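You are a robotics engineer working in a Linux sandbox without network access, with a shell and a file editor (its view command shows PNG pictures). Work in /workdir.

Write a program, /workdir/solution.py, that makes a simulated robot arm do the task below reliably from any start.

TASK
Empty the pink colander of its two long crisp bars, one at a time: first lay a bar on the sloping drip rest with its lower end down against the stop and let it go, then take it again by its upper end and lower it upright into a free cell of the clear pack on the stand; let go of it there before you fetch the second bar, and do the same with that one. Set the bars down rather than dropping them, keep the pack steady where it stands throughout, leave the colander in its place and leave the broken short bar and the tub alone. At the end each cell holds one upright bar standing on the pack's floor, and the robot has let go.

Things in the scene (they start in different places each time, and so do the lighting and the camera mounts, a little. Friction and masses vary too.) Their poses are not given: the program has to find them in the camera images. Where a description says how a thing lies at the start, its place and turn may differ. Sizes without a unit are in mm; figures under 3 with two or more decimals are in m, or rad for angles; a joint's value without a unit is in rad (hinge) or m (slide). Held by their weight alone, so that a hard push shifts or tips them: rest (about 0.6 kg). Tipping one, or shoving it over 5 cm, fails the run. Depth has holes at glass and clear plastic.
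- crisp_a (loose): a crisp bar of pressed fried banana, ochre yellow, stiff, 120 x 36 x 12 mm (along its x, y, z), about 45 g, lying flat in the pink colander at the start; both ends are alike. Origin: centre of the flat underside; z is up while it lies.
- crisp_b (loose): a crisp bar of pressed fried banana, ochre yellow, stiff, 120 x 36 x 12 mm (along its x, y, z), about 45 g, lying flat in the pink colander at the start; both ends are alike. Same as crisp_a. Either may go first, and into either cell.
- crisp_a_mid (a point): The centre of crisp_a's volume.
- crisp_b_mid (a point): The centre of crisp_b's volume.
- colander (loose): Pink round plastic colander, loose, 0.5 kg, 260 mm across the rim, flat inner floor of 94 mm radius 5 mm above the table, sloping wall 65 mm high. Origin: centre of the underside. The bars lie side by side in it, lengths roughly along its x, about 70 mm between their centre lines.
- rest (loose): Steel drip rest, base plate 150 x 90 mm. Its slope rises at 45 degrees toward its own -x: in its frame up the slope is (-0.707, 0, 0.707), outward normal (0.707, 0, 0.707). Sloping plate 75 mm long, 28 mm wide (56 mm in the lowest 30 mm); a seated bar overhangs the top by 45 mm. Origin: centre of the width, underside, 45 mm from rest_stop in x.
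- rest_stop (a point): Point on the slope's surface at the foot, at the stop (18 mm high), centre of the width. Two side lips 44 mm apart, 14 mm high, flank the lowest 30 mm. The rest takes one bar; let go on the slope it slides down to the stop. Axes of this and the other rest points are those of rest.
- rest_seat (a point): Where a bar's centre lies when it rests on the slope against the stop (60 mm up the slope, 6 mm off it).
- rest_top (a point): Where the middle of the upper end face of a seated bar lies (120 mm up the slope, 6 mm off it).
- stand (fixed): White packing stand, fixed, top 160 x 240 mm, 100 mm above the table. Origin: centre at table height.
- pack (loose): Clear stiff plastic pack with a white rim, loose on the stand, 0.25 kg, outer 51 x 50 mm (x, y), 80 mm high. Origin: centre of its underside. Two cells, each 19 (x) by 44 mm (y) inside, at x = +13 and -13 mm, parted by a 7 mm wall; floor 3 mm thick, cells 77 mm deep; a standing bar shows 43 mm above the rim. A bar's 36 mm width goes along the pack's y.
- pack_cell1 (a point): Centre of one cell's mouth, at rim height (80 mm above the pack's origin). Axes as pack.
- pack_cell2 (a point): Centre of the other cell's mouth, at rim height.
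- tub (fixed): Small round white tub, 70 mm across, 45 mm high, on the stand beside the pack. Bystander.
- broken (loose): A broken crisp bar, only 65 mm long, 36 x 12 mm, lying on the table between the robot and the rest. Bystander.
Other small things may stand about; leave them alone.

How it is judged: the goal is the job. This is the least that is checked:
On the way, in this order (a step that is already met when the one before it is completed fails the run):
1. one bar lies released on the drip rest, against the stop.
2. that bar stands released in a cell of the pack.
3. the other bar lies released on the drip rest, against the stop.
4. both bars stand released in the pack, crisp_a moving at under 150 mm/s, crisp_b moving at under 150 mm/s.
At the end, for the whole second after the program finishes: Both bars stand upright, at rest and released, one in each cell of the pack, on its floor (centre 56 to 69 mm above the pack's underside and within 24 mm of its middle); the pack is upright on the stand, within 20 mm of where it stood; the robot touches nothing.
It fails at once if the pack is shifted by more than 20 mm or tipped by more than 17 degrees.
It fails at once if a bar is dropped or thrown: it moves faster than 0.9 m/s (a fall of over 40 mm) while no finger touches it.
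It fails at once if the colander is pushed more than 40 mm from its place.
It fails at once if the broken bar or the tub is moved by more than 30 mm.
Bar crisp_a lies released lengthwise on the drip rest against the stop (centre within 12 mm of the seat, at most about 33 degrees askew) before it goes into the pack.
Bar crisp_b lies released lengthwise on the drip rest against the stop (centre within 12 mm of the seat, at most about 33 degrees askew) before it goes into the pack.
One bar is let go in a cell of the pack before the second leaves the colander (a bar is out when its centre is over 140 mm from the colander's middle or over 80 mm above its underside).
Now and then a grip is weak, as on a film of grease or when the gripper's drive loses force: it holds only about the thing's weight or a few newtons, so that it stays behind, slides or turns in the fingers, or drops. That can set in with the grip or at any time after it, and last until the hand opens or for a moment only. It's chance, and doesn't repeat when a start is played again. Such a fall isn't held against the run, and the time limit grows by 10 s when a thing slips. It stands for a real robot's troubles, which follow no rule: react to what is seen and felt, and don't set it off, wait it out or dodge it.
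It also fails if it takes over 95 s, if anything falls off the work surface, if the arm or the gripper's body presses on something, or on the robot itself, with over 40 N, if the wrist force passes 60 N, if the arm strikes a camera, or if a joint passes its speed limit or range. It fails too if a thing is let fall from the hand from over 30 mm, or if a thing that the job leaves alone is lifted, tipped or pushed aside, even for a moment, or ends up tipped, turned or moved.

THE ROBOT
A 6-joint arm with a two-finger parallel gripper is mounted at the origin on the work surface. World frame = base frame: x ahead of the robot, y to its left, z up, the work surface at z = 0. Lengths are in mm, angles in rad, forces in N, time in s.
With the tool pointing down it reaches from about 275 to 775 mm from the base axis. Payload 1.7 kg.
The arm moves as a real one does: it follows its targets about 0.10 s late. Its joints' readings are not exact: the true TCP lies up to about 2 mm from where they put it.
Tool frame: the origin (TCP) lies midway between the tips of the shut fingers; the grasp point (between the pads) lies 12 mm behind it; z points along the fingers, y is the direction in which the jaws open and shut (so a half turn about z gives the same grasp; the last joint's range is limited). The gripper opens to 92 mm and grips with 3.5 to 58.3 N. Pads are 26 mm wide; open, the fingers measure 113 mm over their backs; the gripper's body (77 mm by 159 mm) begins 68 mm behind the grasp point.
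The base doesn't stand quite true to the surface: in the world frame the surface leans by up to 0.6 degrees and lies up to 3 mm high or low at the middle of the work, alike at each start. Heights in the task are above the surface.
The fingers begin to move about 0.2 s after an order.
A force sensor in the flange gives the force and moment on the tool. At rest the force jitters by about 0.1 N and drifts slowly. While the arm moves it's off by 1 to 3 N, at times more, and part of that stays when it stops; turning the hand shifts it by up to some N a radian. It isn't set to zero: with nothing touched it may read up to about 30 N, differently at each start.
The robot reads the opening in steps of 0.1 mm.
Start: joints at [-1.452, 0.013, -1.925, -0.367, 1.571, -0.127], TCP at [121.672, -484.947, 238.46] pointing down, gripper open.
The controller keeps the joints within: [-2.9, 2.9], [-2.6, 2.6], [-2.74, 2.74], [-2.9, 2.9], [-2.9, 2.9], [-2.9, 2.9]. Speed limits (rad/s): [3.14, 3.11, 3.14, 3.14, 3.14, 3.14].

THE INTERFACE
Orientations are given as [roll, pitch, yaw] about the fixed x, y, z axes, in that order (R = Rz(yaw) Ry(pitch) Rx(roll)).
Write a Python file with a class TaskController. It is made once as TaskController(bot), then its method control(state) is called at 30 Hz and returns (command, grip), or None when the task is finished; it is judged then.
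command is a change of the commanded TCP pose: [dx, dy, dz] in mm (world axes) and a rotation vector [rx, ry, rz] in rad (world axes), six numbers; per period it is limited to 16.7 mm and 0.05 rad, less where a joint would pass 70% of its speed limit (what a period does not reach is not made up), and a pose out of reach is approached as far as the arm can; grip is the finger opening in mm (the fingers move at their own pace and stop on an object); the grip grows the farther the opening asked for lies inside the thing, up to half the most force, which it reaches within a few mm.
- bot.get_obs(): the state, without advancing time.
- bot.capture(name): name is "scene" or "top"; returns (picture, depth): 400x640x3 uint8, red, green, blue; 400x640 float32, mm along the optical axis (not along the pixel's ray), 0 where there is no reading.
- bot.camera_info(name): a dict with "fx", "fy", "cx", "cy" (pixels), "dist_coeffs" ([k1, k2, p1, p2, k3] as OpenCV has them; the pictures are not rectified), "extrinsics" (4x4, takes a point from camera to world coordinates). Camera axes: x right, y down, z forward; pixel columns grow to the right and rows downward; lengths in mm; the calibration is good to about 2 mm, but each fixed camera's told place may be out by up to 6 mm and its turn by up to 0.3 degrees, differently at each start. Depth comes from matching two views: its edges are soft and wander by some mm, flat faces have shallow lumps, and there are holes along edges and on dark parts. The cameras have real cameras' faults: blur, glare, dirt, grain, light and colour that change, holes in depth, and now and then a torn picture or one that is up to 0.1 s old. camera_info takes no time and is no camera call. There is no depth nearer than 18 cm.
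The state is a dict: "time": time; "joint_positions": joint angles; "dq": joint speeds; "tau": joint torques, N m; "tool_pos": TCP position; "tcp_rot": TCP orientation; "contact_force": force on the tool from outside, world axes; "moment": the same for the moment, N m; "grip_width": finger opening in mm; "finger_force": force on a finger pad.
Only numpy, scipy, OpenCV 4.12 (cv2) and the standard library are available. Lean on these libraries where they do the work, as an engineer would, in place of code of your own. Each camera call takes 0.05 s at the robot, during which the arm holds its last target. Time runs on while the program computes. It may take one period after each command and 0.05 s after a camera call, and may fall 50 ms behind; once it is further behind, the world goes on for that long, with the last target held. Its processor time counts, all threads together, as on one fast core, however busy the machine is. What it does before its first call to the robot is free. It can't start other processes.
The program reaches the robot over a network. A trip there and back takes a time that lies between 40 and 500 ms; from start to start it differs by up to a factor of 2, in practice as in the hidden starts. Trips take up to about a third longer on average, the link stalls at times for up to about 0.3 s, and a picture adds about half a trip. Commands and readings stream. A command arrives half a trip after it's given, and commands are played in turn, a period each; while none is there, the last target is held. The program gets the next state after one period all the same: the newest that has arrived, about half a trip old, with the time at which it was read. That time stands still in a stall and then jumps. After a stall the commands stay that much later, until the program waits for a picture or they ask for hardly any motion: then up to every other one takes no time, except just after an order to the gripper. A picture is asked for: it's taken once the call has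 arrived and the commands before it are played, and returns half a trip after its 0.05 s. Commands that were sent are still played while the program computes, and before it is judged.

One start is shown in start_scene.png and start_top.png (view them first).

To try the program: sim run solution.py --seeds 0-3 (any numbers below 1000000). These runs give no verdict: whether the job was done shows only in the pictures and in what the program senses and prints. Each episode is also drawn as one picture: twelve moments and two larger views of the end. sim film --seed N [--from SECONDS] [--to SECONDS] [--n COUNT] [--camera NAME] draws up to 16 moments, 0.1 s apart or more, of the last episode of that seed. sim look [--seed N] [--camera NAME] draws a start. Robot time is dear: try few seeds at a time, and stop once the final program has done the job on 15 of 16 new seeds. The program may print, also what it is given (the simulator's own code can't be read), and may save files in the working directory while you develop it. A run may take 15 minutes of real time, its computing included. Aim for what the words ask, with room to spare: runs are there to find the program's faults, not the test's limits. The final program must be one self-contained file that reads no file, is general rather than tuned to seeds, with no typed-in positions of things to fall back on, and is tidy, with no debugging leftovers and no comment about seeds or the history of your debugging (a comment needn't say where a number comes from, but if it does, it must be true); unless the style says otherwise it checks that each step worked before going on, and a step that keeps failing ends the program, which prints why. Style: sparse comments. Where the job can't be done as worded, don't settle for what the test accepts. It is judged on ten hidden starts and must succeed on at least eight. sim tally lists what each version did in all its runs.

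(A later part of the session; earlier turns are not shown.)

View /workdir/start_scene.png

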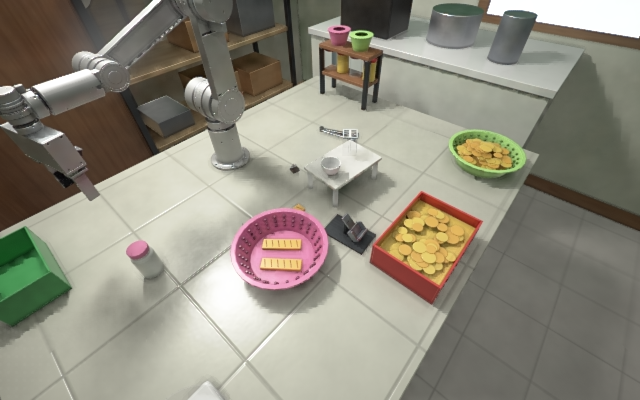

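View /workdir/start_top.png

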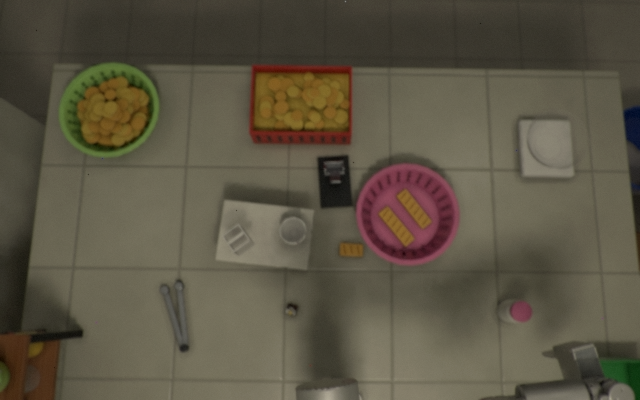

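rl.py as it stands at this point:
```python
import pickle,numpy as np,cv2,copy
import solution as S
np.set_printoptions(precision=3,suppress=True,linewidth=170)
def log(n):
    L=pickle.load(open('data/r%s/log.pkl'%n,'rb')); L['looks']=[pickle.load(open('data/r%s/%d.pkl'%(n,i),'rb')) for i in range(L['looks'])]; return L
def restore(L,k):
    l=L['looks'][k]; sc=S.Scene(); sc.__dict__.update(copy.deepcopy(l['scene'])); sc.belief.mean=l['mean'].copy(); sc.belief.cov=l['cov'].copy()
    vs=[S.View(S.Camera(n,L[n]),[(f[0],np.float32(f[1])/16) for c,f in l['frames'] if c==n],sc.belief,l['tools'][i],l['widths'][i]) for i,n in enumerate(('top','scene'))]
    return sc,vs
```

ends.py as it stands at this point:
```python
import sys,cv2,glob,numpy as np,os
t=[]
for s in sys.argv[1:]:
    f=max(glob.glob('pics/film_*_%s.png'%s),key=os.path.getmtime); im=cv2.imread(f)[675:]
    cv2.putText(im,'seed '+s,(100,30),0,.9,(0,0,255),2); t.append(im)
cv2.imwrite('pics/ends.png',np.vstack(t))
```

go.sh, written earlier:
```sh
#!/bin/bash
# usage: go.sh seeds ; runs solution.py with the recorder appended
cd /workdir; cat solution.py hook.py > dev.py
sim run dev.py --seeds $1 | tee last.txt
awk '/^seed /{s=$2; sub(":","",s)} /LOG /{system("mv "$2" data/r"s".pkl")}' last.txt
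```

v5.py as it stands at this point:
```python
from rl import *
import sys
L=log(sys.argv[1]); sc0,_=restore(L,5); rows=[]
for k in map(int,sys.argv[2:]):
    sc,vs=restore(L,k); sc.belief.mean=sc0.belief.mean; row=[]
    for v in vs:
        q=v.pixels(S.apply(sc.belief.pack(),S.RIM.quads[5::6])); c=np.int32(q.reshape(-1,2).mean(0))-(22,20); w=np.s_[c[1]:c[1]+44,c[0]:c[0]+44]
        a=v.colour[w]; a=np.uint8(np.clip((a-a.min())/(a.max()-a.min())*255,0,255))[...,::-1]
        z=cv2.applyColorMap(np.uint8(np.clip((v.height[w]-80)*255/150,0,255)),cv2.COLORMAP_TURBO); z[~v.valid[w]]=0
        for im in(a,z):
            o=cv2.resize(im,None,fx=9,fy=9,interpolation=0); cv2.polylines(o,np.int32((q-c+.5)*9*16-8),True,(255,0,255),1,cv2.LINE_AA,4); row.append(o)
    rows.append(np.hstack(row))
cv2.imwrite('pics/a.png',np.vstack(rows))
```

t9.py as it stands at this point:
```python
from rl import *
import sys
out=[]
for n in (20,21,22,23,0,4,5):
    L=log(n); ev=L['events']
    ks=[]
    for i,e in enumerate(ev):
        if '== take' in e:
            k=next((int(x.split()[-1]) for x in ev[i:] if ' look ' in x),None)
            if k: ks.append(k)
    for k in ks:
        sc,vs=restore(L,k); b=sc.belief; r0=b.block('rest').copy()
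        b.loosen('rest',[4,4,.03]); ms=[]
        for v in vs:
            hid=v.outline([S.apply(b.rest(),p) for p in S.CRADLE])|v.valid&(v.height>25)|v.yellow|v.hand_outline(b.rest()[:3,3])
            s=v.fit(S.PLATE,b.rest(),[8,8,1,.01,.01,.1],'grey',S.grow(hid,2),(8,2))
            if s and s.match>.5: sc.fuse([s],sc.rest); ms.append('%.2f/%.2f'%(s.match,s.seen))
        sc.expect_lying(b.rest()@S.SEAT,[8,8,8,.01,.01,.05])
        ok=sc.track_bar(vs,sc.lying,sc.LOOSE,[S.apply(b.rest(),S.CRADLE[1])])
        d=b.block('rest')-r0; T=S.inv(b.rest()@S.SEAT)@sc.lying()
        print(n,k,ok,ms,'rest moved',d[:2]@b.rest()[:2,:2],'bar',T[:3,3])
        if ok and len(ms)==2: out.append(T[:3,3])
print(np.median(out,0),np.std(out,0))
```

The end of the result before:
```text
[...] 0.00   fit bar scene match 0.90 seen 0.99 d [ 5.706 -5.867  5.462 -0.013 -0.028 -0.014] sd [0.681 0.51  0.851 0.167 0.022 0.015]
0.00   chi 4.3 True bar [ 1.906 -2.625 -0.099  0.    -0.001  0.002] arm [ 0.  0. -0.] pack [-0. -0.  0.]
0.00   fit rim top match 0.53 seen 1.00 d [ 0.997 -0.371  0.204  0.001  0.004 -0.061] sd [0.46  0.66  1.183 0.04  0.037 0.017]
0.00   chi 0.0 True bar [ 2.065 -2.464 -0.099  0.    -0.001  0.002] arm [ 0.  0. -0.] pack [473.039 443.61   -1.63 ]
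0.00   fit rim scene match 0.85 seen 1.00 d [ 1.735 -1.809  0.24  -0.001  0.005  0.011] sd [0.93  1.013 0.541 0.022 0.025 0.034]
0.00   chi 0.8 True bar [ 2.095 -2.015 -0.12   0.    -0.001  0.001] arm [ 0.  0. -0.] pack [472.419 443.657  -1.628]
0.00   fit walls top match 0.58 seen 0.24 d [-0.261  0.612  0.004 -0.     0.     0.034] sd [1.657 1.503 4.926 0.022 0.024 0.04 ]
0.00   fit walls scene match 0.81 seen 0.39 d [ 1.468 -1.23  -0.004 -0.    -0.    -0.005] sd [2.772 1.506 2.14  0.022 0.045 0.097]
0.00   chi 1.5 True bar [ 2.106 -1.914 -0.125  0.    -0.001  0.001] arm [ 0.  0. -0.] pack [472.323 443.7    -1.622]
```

```bash
cd /workdir && df -h . | tail -1; ./go.sh 100-111 1.2 | grep -vE "LOG|peaks|drawn|printed"; for s in $(seq 100 111); do echo -n "$s: "; python3 show.py $s e | grep -E "fit (rim|plate|walls)|look|False" | awk '{if($2=="look")printf "L "; else if ($2=="chi") printf "REJ "; else printf "%s-%s %s/%s  ", $3,substr($4,1,1),$6,$8}'; echo; done
```

```text
/dev/vda        252G  3.3G   78G   5% /
seed 100: ran (3.09 s, 0.75 s of it while the program computed)
seed 101: ran (3.24 s, 0.76 s of it while the program computed)
seed 102: ran (3.35 s, 0.81 s of it while the program computed)
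seed 103: ran (3.11 s, 0.77 s of it while the program computed)
seed 104: ran (2.96 s, 0.67 s of it while the program computed)
seed 105: ran (3.04 s, 0.81 s of it while the program computed)
seed 106: ran (3.2 s, 0.83 s of it while the program computed)
seed 107: ran (3.07 s, 0.87 s of it while the program computed)
seed 108: ran (2.93 s, 0.74 s of it while the program computed)
seed 109: ran (3.06 s, 0.81 s of it while the program computed)
seed 110: ran (3.33 s, 0.78 s of it while the program computed)
seed 111: ran (2.9 s, 0.72 s of it while the program computed)
12 run
100: L plate-t 0.90/0.63  plate-s 0.44/0.53  rim-t 0.55/1.00  rim-s 0.73/1.00  walls-t /  walls-s 0.80/0.46  
101: L plate-t 0.72/0.63  plate-s 0.82/0.46  rim-t 0.69/1.00  rim-s 0.73/1.00  walls-t 0.64/0.16  walls-s 0.78/0.52  
102: L plate-t 0.77/0.62  plate-s 0.92/0.45  rim-t 0.53/1.00  rim-s 0.77/1.00  walls-t 0.57/0.20  walls-s 0.78/0.38  
103: L plate-t 0.89/0.64  plate-s 0.80/0.55  rim-t 0.59/1.00  rim-s 0.75/1.00  walls-t 0.65/0.20  walls-s 0.79/0.53  
104: L plate-t 0.86/0.61  plate-s 0.91/0.62  rim-t 0.49/1.00  rim-s 0.82/1.00  walls-t /  walls-s 0.78/0.45  
105: L plate-t 0.75/0.62  plate-s 0.90/0.36  rim-t 0.45/1.00  rim-s 0.76/1.00  walls-t 0.49/0.16  walls-s 0.84/0.41  
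106: L plate-t 0.86/0.63  plate-s 0.80/0.60  rim-t 0.58/1.00  rim-s 0.61/1.00  walls-t 0.57/0.22  walls-s 0.81/0.46  
107: L plate-t 0.88/0.59  plate-s 0.90/0.47  rim-t 0.79/1.00  rim-s 0.53/1.00  walls-t 0.69/0.15  walls-s 0.76/0.44  
108: L plate-t 0.62/0.62  plate-s 0.81/0.58  rim-t 0.50/1.00  rim-s 0.59/1.00  walls-t /  walls-s 0.83/0.50  
109: L plate-t 0.94/0.61  plate-s 0.85/0.56  rim-t 0.64/1.00  rim-s 0.56/1.00  walls-t 0.59/0.25  walls-s 0.78/0.35  
110: L plate-t 0.92/0.63  plate-s 0.95/0.58  rim-t 0.56/1.00  rim-s 0.63/1.00  walls-t 0.67/0.18  walls-s 0.83/0.47  
111: L plate-t 0.85/0.62  plate-s 0.87/0.47  rim-t 0.57/1.00  rim-s 0.81/1.00  walls-t /  walls-s 0.79/0.45
```

```bash
cd /workdir && cat > sv2.py <<'EOF'
from rl import *
import sys
tiles=[]
for n in sys.argv[1:]:
    L=log(n); cams={c:S.Camera(c,L[c]) for c in('top','scene')}
    for k,cn,nm,T,hid,sc,ok in L['fits']:
        if nm!='rim' and not(nm=='plate' and cn=='scene'): continue
        im=np.mean([f[0] for c,f in L['looks'][k]['frames'] if c==cn],0)
        sh=S.RIM if nm=='rim' else S.PLATE; r=26 if nm=='rim' else 52
        q=cams[cn].project(S.apply(T,sh.quads[5::6])); c=np.int32(q.reshape(-1,2).mean(0))-r
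        w=im[c[1]:c[1]+2*r,c[0]:c[0]+2*r]; lo,hi=np.percentile(w,(3,99.7)); w=np.clip((w-lo)/(hi-lo)*255,0,255)
        f=260/(2*r); o=cv2.resize(np.uint8(w)[...,::-1],(260,260),interpolation=cv2.INTER_CUBIC)
        if nm=='rim': q=q[4:]
        else:
            q=np.concatenate([q,cams[cn].project(S.apply(T@S.SLOPE,np.array([[[0,-14,0],[0,14,0],[-75,14,0],[-75,-14,0.]]])))])
        cv2.polylines(o,np.int32((q-c+.5)*f*16-8),True,(0,0,255),1,cv2.LINE_AA,4)
        cv2.putText(o,'%s %s'%(n,cn),(3,14),0,.5,(255,0,0),1); tiles.append(o)
while len(tiles)%6: tiles.append(0*tiles[0])
cv2.imwrite('pics/a.png',np.vstack([np.hstack(tiles[i:i+6]) for i in range(0,len(tiles),6)]))
EOF
python3 sv2.py $(seq 100 111)
```

View /workdir/pics/a.png

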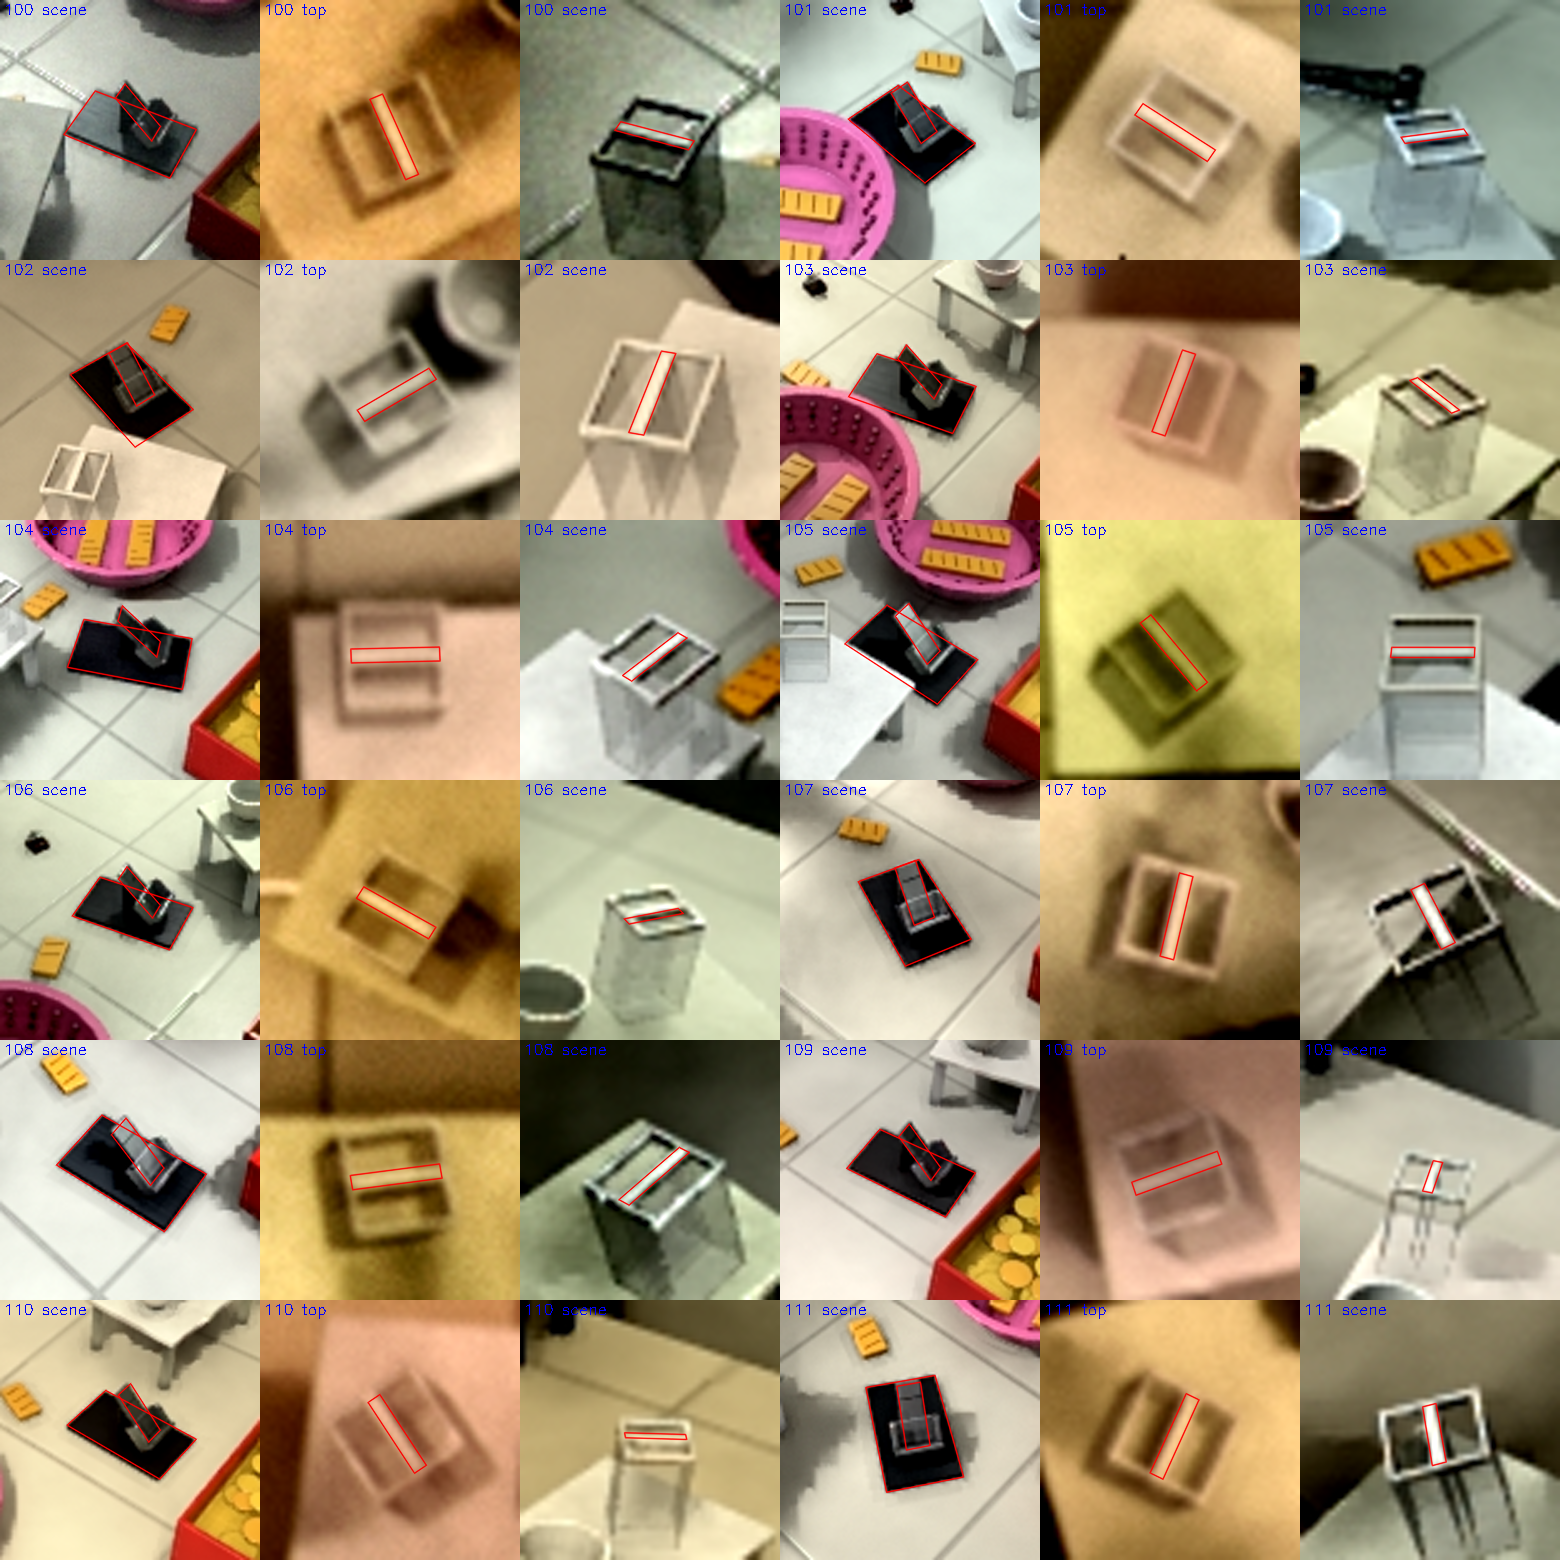

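```bash
cd /workdir && ./go.sh 102,105 | grep -vE "LOG|printed"; for s in 102 105; do python3 show.py $s e | grep -E "feel|plate|False|=="; done; sed -i 's/for n in (20,21,22,23,0,4,5)/for n in sys.argv[1:]/' t9.py; python3 t9.py 102 105; python3 ends.py 102 105
```

View /workdir/pics/ends.png

```text
seed 102: ran (77.7 s, 2.67 s of it while the program computed)
  peaks (forces smoothed over 0.04 s; joint_speed as a share of its limit): {'wrist_N': 12.82, 'joint_speed': 0.66}
    Setback at 55.4 s: the bar can't be made out in the hand
    Both bars stand in the pack at 76.3 s.
seed 105: ran (54.85 s, 1.65 s of it while the program computed)
  peaks (forces smoothed over 0.04 s; joint_speed as a share of its limit): {'wrist_N': 10.65, 'joint_speed': 0.66}
    Both bars stand in the pack at 53.4 s.
seed 102 drawn, picture: /workdir/pics/film_50_102.png
seed 105 drawn, picture: /workdir/pics/film_50_105.png
2 run
1.14   fit plate top match 0.77 seen 0.61 d [-2.319 -2.382  0.423 -0.002 -0.001  0.014]
1.14   fit plate scene match 0.92 seen 0.45 d [-0.936 -8.964  0.124 -0.004  0.015 -0.016]
1.14 == pick
6.11 feel from t=5.24 15.0 None
7.67 feel from t=6.11 14.0 10.60 [476.041 338.625   5.325]
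9.56 == lay
17.02 feel from t=15.72 10.4 None
17.89 == take
23.24 == insert
28.30 feel from t=27.32 12.0 None
30.13 feel from t=29.28 10.5 5.02 [ 592.991 -298.592  187.702]
31.83   fit plate top match 0.80 seen 0.62 d [ 0.145 -0.404  0.364 -0.002 -0.     0.006]
31.83   fit plate scene match 0.89 seen 0.40 d [ 0.692  0.243 -0.081 -0.003  0.006 -0.02 ]
31.83 == pick
35.43 feel from t=34.56 15.0 None
35.92 feel from t=35.43 5.0 None
37.53 == lay
44.87 feel from t=43.50 10.4 None
45.70 == take
51.24 == insert
55.37 == lay
61.61 feel from t=60.34 10.4 5.80 [434.39  -97.041  88.177]
62.48 == take
66.88 == insert
72.73 feel from t=71.85 12.0 None
74.51 feel from t=73.74 10.5 5.33 [ 615.991 -284.106  187.679]
0.88   fit plate top match 0.75 seen 0.62 d [-2.137  1.488  0.673  0.001 -0.008  0.015]
0.88   fit plate scene match 0.90 seen 0.36 d [-10.797  -3.59   -0.08   -0.003  -0.002   0.004]
0.88 == pick
5.52 feel from t=4.72 15.0 None
6.47 feel from t=5.52 14.0 9.06 [506.523 250.485   5.187]
8.31 == lay
14.82 feel from t=13.85 10.4 4.61 [570.567  11.596  75.036]
15.65 == take
20.67 == insert
25.18 feel from t=24.40 12.0 None
26.88 feel from t=26.18 10.5 4.12 [ 555.54  -150.186  186.756]
28.43   fit plate top match 0.72 seen 0.61 d [-2.713  0.206  0.607  0.001 -0.008 -0.001]
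28.43   fit plate scene match 0.90 seen 0.40 d [-0.163 -1.044 -0.191 -0.006 -0.001  0.002]
28.43 == pick
31.71 feel from t=30.88 15.0 None
32.17 feel from t=31.71 5.0 None
33.77 == lay
39.73 feel from t=38.73 10.4 5.11 [566.181  11.736  73.895]
40.58 == take
45.84 == insert
50.24 feel from t=49.48 12.0 None
51.88 feel from t=51.24 10.5 3.75 [ 538.52  -129.965  186.621]
102 3 True ['0.69/0.13', '0.91/0.42'] rest moved [-0.473 -0.448] bar [-1.386 -0.141 -0.751]
102 9 True ['0.69/0.13', '0.93/0.43'] rest moved [-0.238 -1.64 ] bar [-1.342 -1.369 -1.463]
102 15 True ['0.93/0.43'] rest moved [-1.814 -2.492] bar [-0.903 -2.12  -1.123]
105 3 True ['0.88/0.39'] rest moved [-2.364 -0.972] bar [ 0.233 -0.536  0.386]
105 9 True ['0.90/0.37'] rest moved [-1.889 -0.558] bar [-0.706 -0.786  0.04 ]
[-1.364 -0.755 -1.107] [0.022 0.614 0.356]
```

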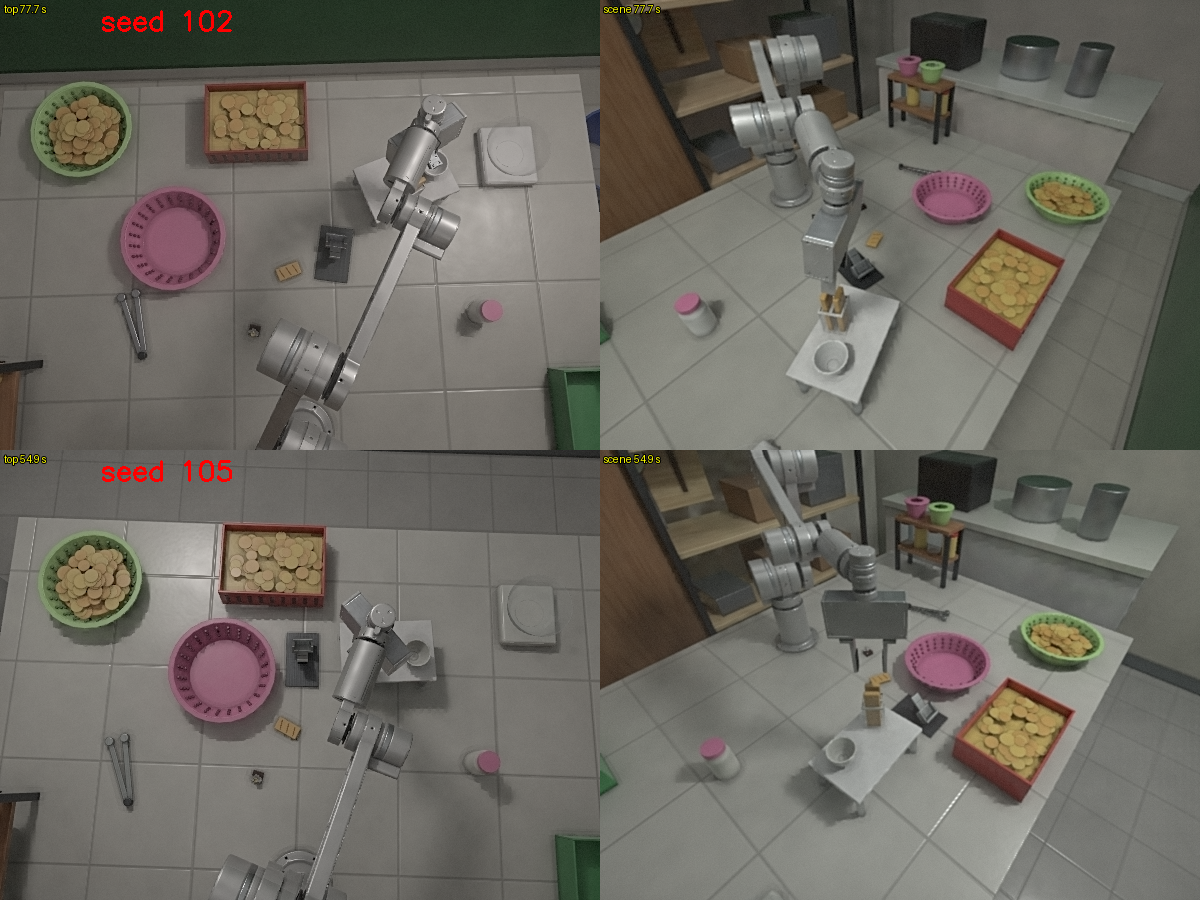

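```bash
cd /workdir && python3 show.py 102 e | awk '($1>9 && $1<28) || ($1>50 && $1<73)'; python3 show.py 102 s 15.6 17.4 | awk 'NR%2'; python3 show.py 102 p 8
```

View /workdir/pics/fit.png

```text
9.56 == lay
9.56 glide [471.36, -102.62, 156.9, -0.17, 0.0, -0.5] 3
12.92 look 1
12.92   fit bar top match 0.96 seen 0.53 d [ 2.555 -0.65   1.645  0.001 -0.014 -0.005]
12.92   fit bar scene match 0.89 seen 0.33 d [ 1.821 -2.095  2.072 -0.004  0.027 -0.002]
12.92   chi 0.8 True bar [ 1.973 -0.013  0.411 -0.     0.007 -0.002] arm [0.095 0.077 0.484] pack [ 605.341 -291.51    -2.633]
12.92 glide [458.5, -101.14, 115.58, -0.17, 0.0, 0.59] 1
15.01 look 2
15.01   fit bar top None
15.01   fit bar scene match 0.85 seen 0.43 d [-0.673  0.717  0.131 -0.001 -0.006 -0.001]
15.01   chi 0.2 True bar [ 2.224 -0.011  0.743 -0.     0.005 -0.001] arm [0.035 0.073 0.554] pack [ 605.869 -291.292   -2.633]
15.01 glide [448.79, -99.1, 83.87, -0.17, 0.0, 0.59] 2
17.02 feel from t=15.72 10.4 None
17.45 glide [459.59, -100.93, 86.38, -0.17, 0.0, 0.59] 1
17.89 == take
17.89 glide [442.3, -98.2, 123.96, -0.17, 0.0, -0.64] 2
20.18 look 3
20.18   fit bar top match 0.95 seen 0.32 d [ 0.012  0.215 -2.184  0.011 -0.019  0.026]
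20.18   fit bar scene match 0.94 seen 0.61 d [-1.726  0.257  0.733 -0.246  0.005 -0.002]
20.18   chi 3.4 True bar [-1.297  0.222 -0.135 -0.001  0.    -0.002] arm [0.081 0.083 0.554] pack [ 606.146 -291.33    -2.633]
20.18 glide [435.94, -97.28, 88.18, -0.16, 0.01, -0.64] 1
21.73 glide [446.17, -99.25, 141.25, -0.16, 0.01, -0.64] 2
23.24 look 4
23.24   fit bar top match 0.97 seen 0.74 d [ 3.834  0.157 -0.     0.    -0.057  0.003]
23.24   fit bar scene match 0.91 seen 0.75 d [-0.424 -0.113  1.694 -0.003 -0.014  0.001]
23.24   chi 4.3 True bar [-0.259  0.044 -0.669 -0.    -0.023  0.   ] arm [ 0.143 -0.043  0.634] pack [ 605.862 -291.032   -2.633]
23.24 == insert
23.24 glide [590.4, -300.1, 317.59, 0.51, 0.0, 0.12] 2
26.48 look 5
26.48   fit bar top None
26.48   fit bar scene match 0.61 seen 0.44 d [ 0.981 -2.717  5.21  -0.02   0.029  0.001]
26.48   chi 3.5 True bar [-0.032 -0.029  0.907 -0.    -0.02  -0.002] arm [-0.087 -0.308  0.959] pack [ 605.837 -290.728   -2.631]
26.48 glide [592.43, -298.6, 270.22, 0.51, -0.0, 0.13] 2
51.24 look 10
51.24   fit bar top match 0.97 seen 0.76 d [ 4.015  0.183  0.168 -0.    -0.054  0.003]
51.24   fit bar scene match 0.91 seen 0.74 d [-0.496 -0.328  1.145 -0.003 -0.014 -0.001]
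51.24   chi 3.4 True bar [-0.24   0.035 -0.873 -0.    -0.02   0.   ] arm [ 0.189 -0.193  0.966] pack [ 605.336 -290.33    -2.631]
51.24 == insert
51.24 glide [612.75, -286.68, 317.07, 0.51, 0.0, 0.13] 2
54.34 look 11
54.34   fit bar top None
54.34   fit bar scene match 0.47 seen 0.29 d [ 0.286 -0.004  2.698 -0.006  0.028  0.001]
54.34   fit bar top None
54.34   fit bar scene match 0.48 seen 0.34 d [-4.308 -3.746  4.117 -0.002  0.057 -0.005]
55.37 look 12
55.37   fit bar top None
55.37   fit bar scene match 0.48 seen 0.30 d [-0.093  0.547  2.4   -0.006  0.024  0.001]
55.37   fit bar top None
55.37   fit bar scene match 0.48 seen 0.34 d [-4.471 -3.612  4.386 -0.003  0.059 -0.005]
55.37 == lay
55.37 glide [471.14, -103.12, 156.57, -0.17, 0.0, -0.5] 2
58.01 look 13
58.01   fit bar top match 0.96 seen 0.57 d [0.886 0.071 2.412 0.002 0.019 0.004]
58.01   fit bar scene match 0.90 seen 0.67 d [ 0.036 -1.25   2.136 -0.003 -0.021  0.   ]
58.01   chi 0.8 True bar [-0.515 -0.025  0.187  0.    -0.009  0.001] arm [ 0.204 -0.019  0.961] pack [ 605.355 -290.346   -2.631]
58.01 glide [455.04, -100.36, 135.73, -0.17, 0.01, -0.5] 1
59.14 look 14
59.14   fit bar top match 0.97 seen 0.60 d [ 1.761 -0.622  1.279  0.     0.021  0.002]
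59.14   fit bar scene match 0.91 seen 0.74 d [ 0.629 -0.922  1.941 -0.003  0.001 -0.001]
59.14   chi 0.8 True bar [-0.417 -0.053  0.584 -0.     0.     0.001] arm [0.223 0.174 0.948] pack [ 605.364 -290.354   -2.63 ]
59.14 glide [435.11, -97.08, 93.93, -0.17, 0.01, -0.66] 3
61.61 feel from t=60.34 10.4 5.80 [434.39  -97.041  88.177]
62.07 glide [446.74, -99.07, 101.37, -0.17, 0.01, -0.66] 1
62.48 == take
62.48 glide [442.13, -98.33, 123.36, -0.17, 0.0, -0.64] 2
63.75 look 15
63.75   fit bar top match 0.97 seen 0.31 d [ 0.027  0.256 -1.481 -0.001 -0.026  0.023]
63.75   fit bar scene match 0.95 seen 0.62 d [-2.107  0.363  0.777 -0.268  0.016 -0.   ]
63.75   chi 3.9 True bar [-1.738  0.267  0.037 -0.001  0.001 -0.005] arm [0.343 0.167 0.95 ] pack [ 605.552 -290.373   -2.63 ]
63.75   fit walls top match 0.59 seen 0.21 d [-1.021 -0.858  0.001 -0.     0.     0.028]
63.75   fit walls scene match 0.72 seen 0.38 d [ 0.544 -1.321  0.005 -0.     0.001  0.005]
63.75   chi 1.0 True bar [-1.727  0.273  0.037 -0.001  0.001 -0.005] arm [0.339 0.166 0.941] pack [ 605.378 -289.957   -2.627]
63.75 glide [435.2, -97.45, 87.77, -0.16, 0.01, -0.64] 1
65.28 glide [445.46, -99.52, 140.83, -0.16, 0.01, -0.64] 2
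66.88 look 16
66.88   fit bar top match 0.97 seen 0.71 d [ 5.002  0.475  0.67   0.    -0.049  0.006]
66.88   fit bar scene match 0.91 seen 0.75 d [-0.438 -0.13   1.262 -0.002 -0.003 -0.   ]
66.88   chi 3.8 True bar [-0.149  0.076 -0.824 -0.    -0.016  0.001] arm [ 0.509 -0.143  1.232] pack [ 605.303 -289.944   -2.626]
66.88 == insert
66.88 glide [612.52, -286.18, 316.93, 0.52, 0.0, 0.13] 2
70.02 look 17
70.02   fit bar top None
70.02   fit bar scene match 0.49 seen 0.30 d [-0.396 -0.094  2.888 -0.006  0.042 -0.   ]
70.02   fit bar top None
70.02   fit bar scene match 0.47 seen 0.36 d [-5.411 -4.351  4.702 -0.002  0.078 -0.006]
71.02 look 18
71.02   fit bar top None
71.02   fit bar scene match 0.50 seen 0.30 d [-0.149  0.475  2.472 -0.006  0.033  0.001]
71.02   chi 0.0 True bar [ 0.54   0.006  2.522 -0.     0.03  -0.   ] arm [ 0.488 -0.188  1.221] pack [ 605.312 -289.943   -2.626]
71.02 glide [615.67, -284.24, 270.51, 0.52, 0.0, 0.16] 2
72.73 feel from t=71.85 12.0 None
72.73 glide [615.88, -283.92, 193.01, 0.52, 0.0, 0.16] 1
15.62 [453.784 -99.821  91.214] [-4.984  0.718 -7.334] [0. 0. 0.] w 35.7 g 26 ff 29.1 dq 0.245
15.69 [451.043 -98.923  86.844] [-2.252 -0.179 -2.977] [-1.2    0.514  0.528] w 35.7 g 26 ff 29.1 dq 0.220
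15.76 [448.524 -98.106  83.429] [ 0.169 -0.977 -0.153] [-1.081 -0.374 -0.391] w 35.7 g 26 ff 29.1 dq 0.138
15.82 [447.359 -97.724  81.942] [ 1.236 -1.34   0.742] [-0.434 -0.756 -0.348] w 35.7 g 26 ff 29.1 dq 0.032
15.89 [447.766 -97.859  82.269] [ 0.73  -1.185 -0.177] [ 0.248 -0.08   1.091] w 35.7 g 26 ff 29.1 dq 0.023
15.96 [448.416 -98.069  82.77 ] [-0.018 -0.956 -1.269] [-0.944  0.14   0.776] w 35.7 g 26 ff 29.1 dq 0.027
16.02 [448.897 -98.279  82.975] [-0.597 -0.727 -2.066] [-1.184  0.422  0.693] w 35.7 g 26 ff 29.1 dq 0.028
16.09 [449.305 -98.411  82.94 ] [-1.104 -0.576 -2.623] [-0.798 -0.134  0.413] w 35.7 g 26 ff 29.1 dq 0.028
16.15 [449.246 -98.399  82.667] [-1.143 -0.569 -2.941] [-1.143 -0.078  0.589] w 35.7 g 26 ff 29.1 dq 0.024
16.23 [448.969 -98.53   82.205] [-0.965 -0.418 -3.071] [-1.256  0.073  0.462] w 35.7 g 26 ff 29.1 dq 0.026
16.29 [448.79  -98.756  81.828] [-0.884 -0.174 -3.286] [-1.723  0.324  0.479] w 35.7 g 26 ff 29.1 dq 0.027
16.34 [448.729 -98.919  81.592] [-0.921  0.009 -3.64 ] [-1.963 -0.3    1.005] w 35.7 g 26 ff 29.1 dq 0.028
16.43 [448.688 -99.127  81.232] [-0.939  0.229 -3.64 ] [-1.4   -0.288  0.486] w 35.7 g 26 ff 29.1 dq 0.031
16.48 [448.681 -99.229  80.992] [-0.971  0.338 -3.631] [-1.594 -0.225  0.836] w 35.7 g 26 ff 29.1 dq 0.029
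16.55 [448.624 -99.29   80.493] [-0.995  0.415 -3.618] [-1.388  0.245  1.064] w 35.7 g 26 ff 29.1 dq 0.025
16.62 [448.321 -99.241  79.549] [-0.79   0.385 -3.266] [-1.002 -0.419  0.339] w 35.7 g 26 ff 29.1 dq 0.022
16.68 [448.048 -99.224  78.835] [-0.616  0.387 -3.144] [-0.978 -0.204  0.409] w 35.7 g 26 ff 29.1 dq 0.020
16.76 [447.878 -99.19   78.088] [-0.544  0.372 -2.988] [-0.888 -0.257  0.334] w 35.7 g 26 ff 29.1 dq 0.024
16.82 [447.794 -99.18   77.424] [-0.558  0.381 -2.916] [-1.029 -0.735  0.499] w 35.7 g 26 ff 29.1 dq 0.027
16.88 [447.647 -99.143  76.793] [-0.51   0.363 -2.876] [-0.723 -0.931  0.649] w 35.7 g 26 ff 29.1 dq 0.026
16.95 [447.472 -99.1    76.082] [-0.386  0.331 -2.473] [-0.742 -0.863  0.466] w 35.7 g 26 ff 29.1 dq 0.027
17.02 [447.314 -99.058  75.426] [-0.227  0.289 -1.817] [-2.485 -0.07   2.43 ] w 35.7 g 58 ff 29.1 dq 0.018
17.08 [447.154 -99.046  74.946] [-0.067  0.277 -1.337] [-3.685  0.388  7.62 ] w 35.7 g 58 ff 29.1 dq 0.026
17.15 [447.508 -99.16   74.912] [-0.421  0.391 -1.303] [-2.957  0.21   8.179] w 35.7 g 58 ff 29.1 dq 0.017
17.22 [447.616 -99.197  74.91 ] [-0.53   0.427 -1.301] [-3.436  0.766  7.979] w 35.7 g 58 ff 29.1 dq 0.001
17.28 [447.61  -99.195  74.903] [-0.524  0.426 -1.295] [-3.535  0.827  7.952] w 35.7 g 58 ff 29.1 dq 0.001
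17.36 [447.61  -99.206  74.814] [-0.524  0.436 -1.205] [-1.236 -0.448  0.854] w 37.6 g 58 ff 0.0 dq 0.016
```

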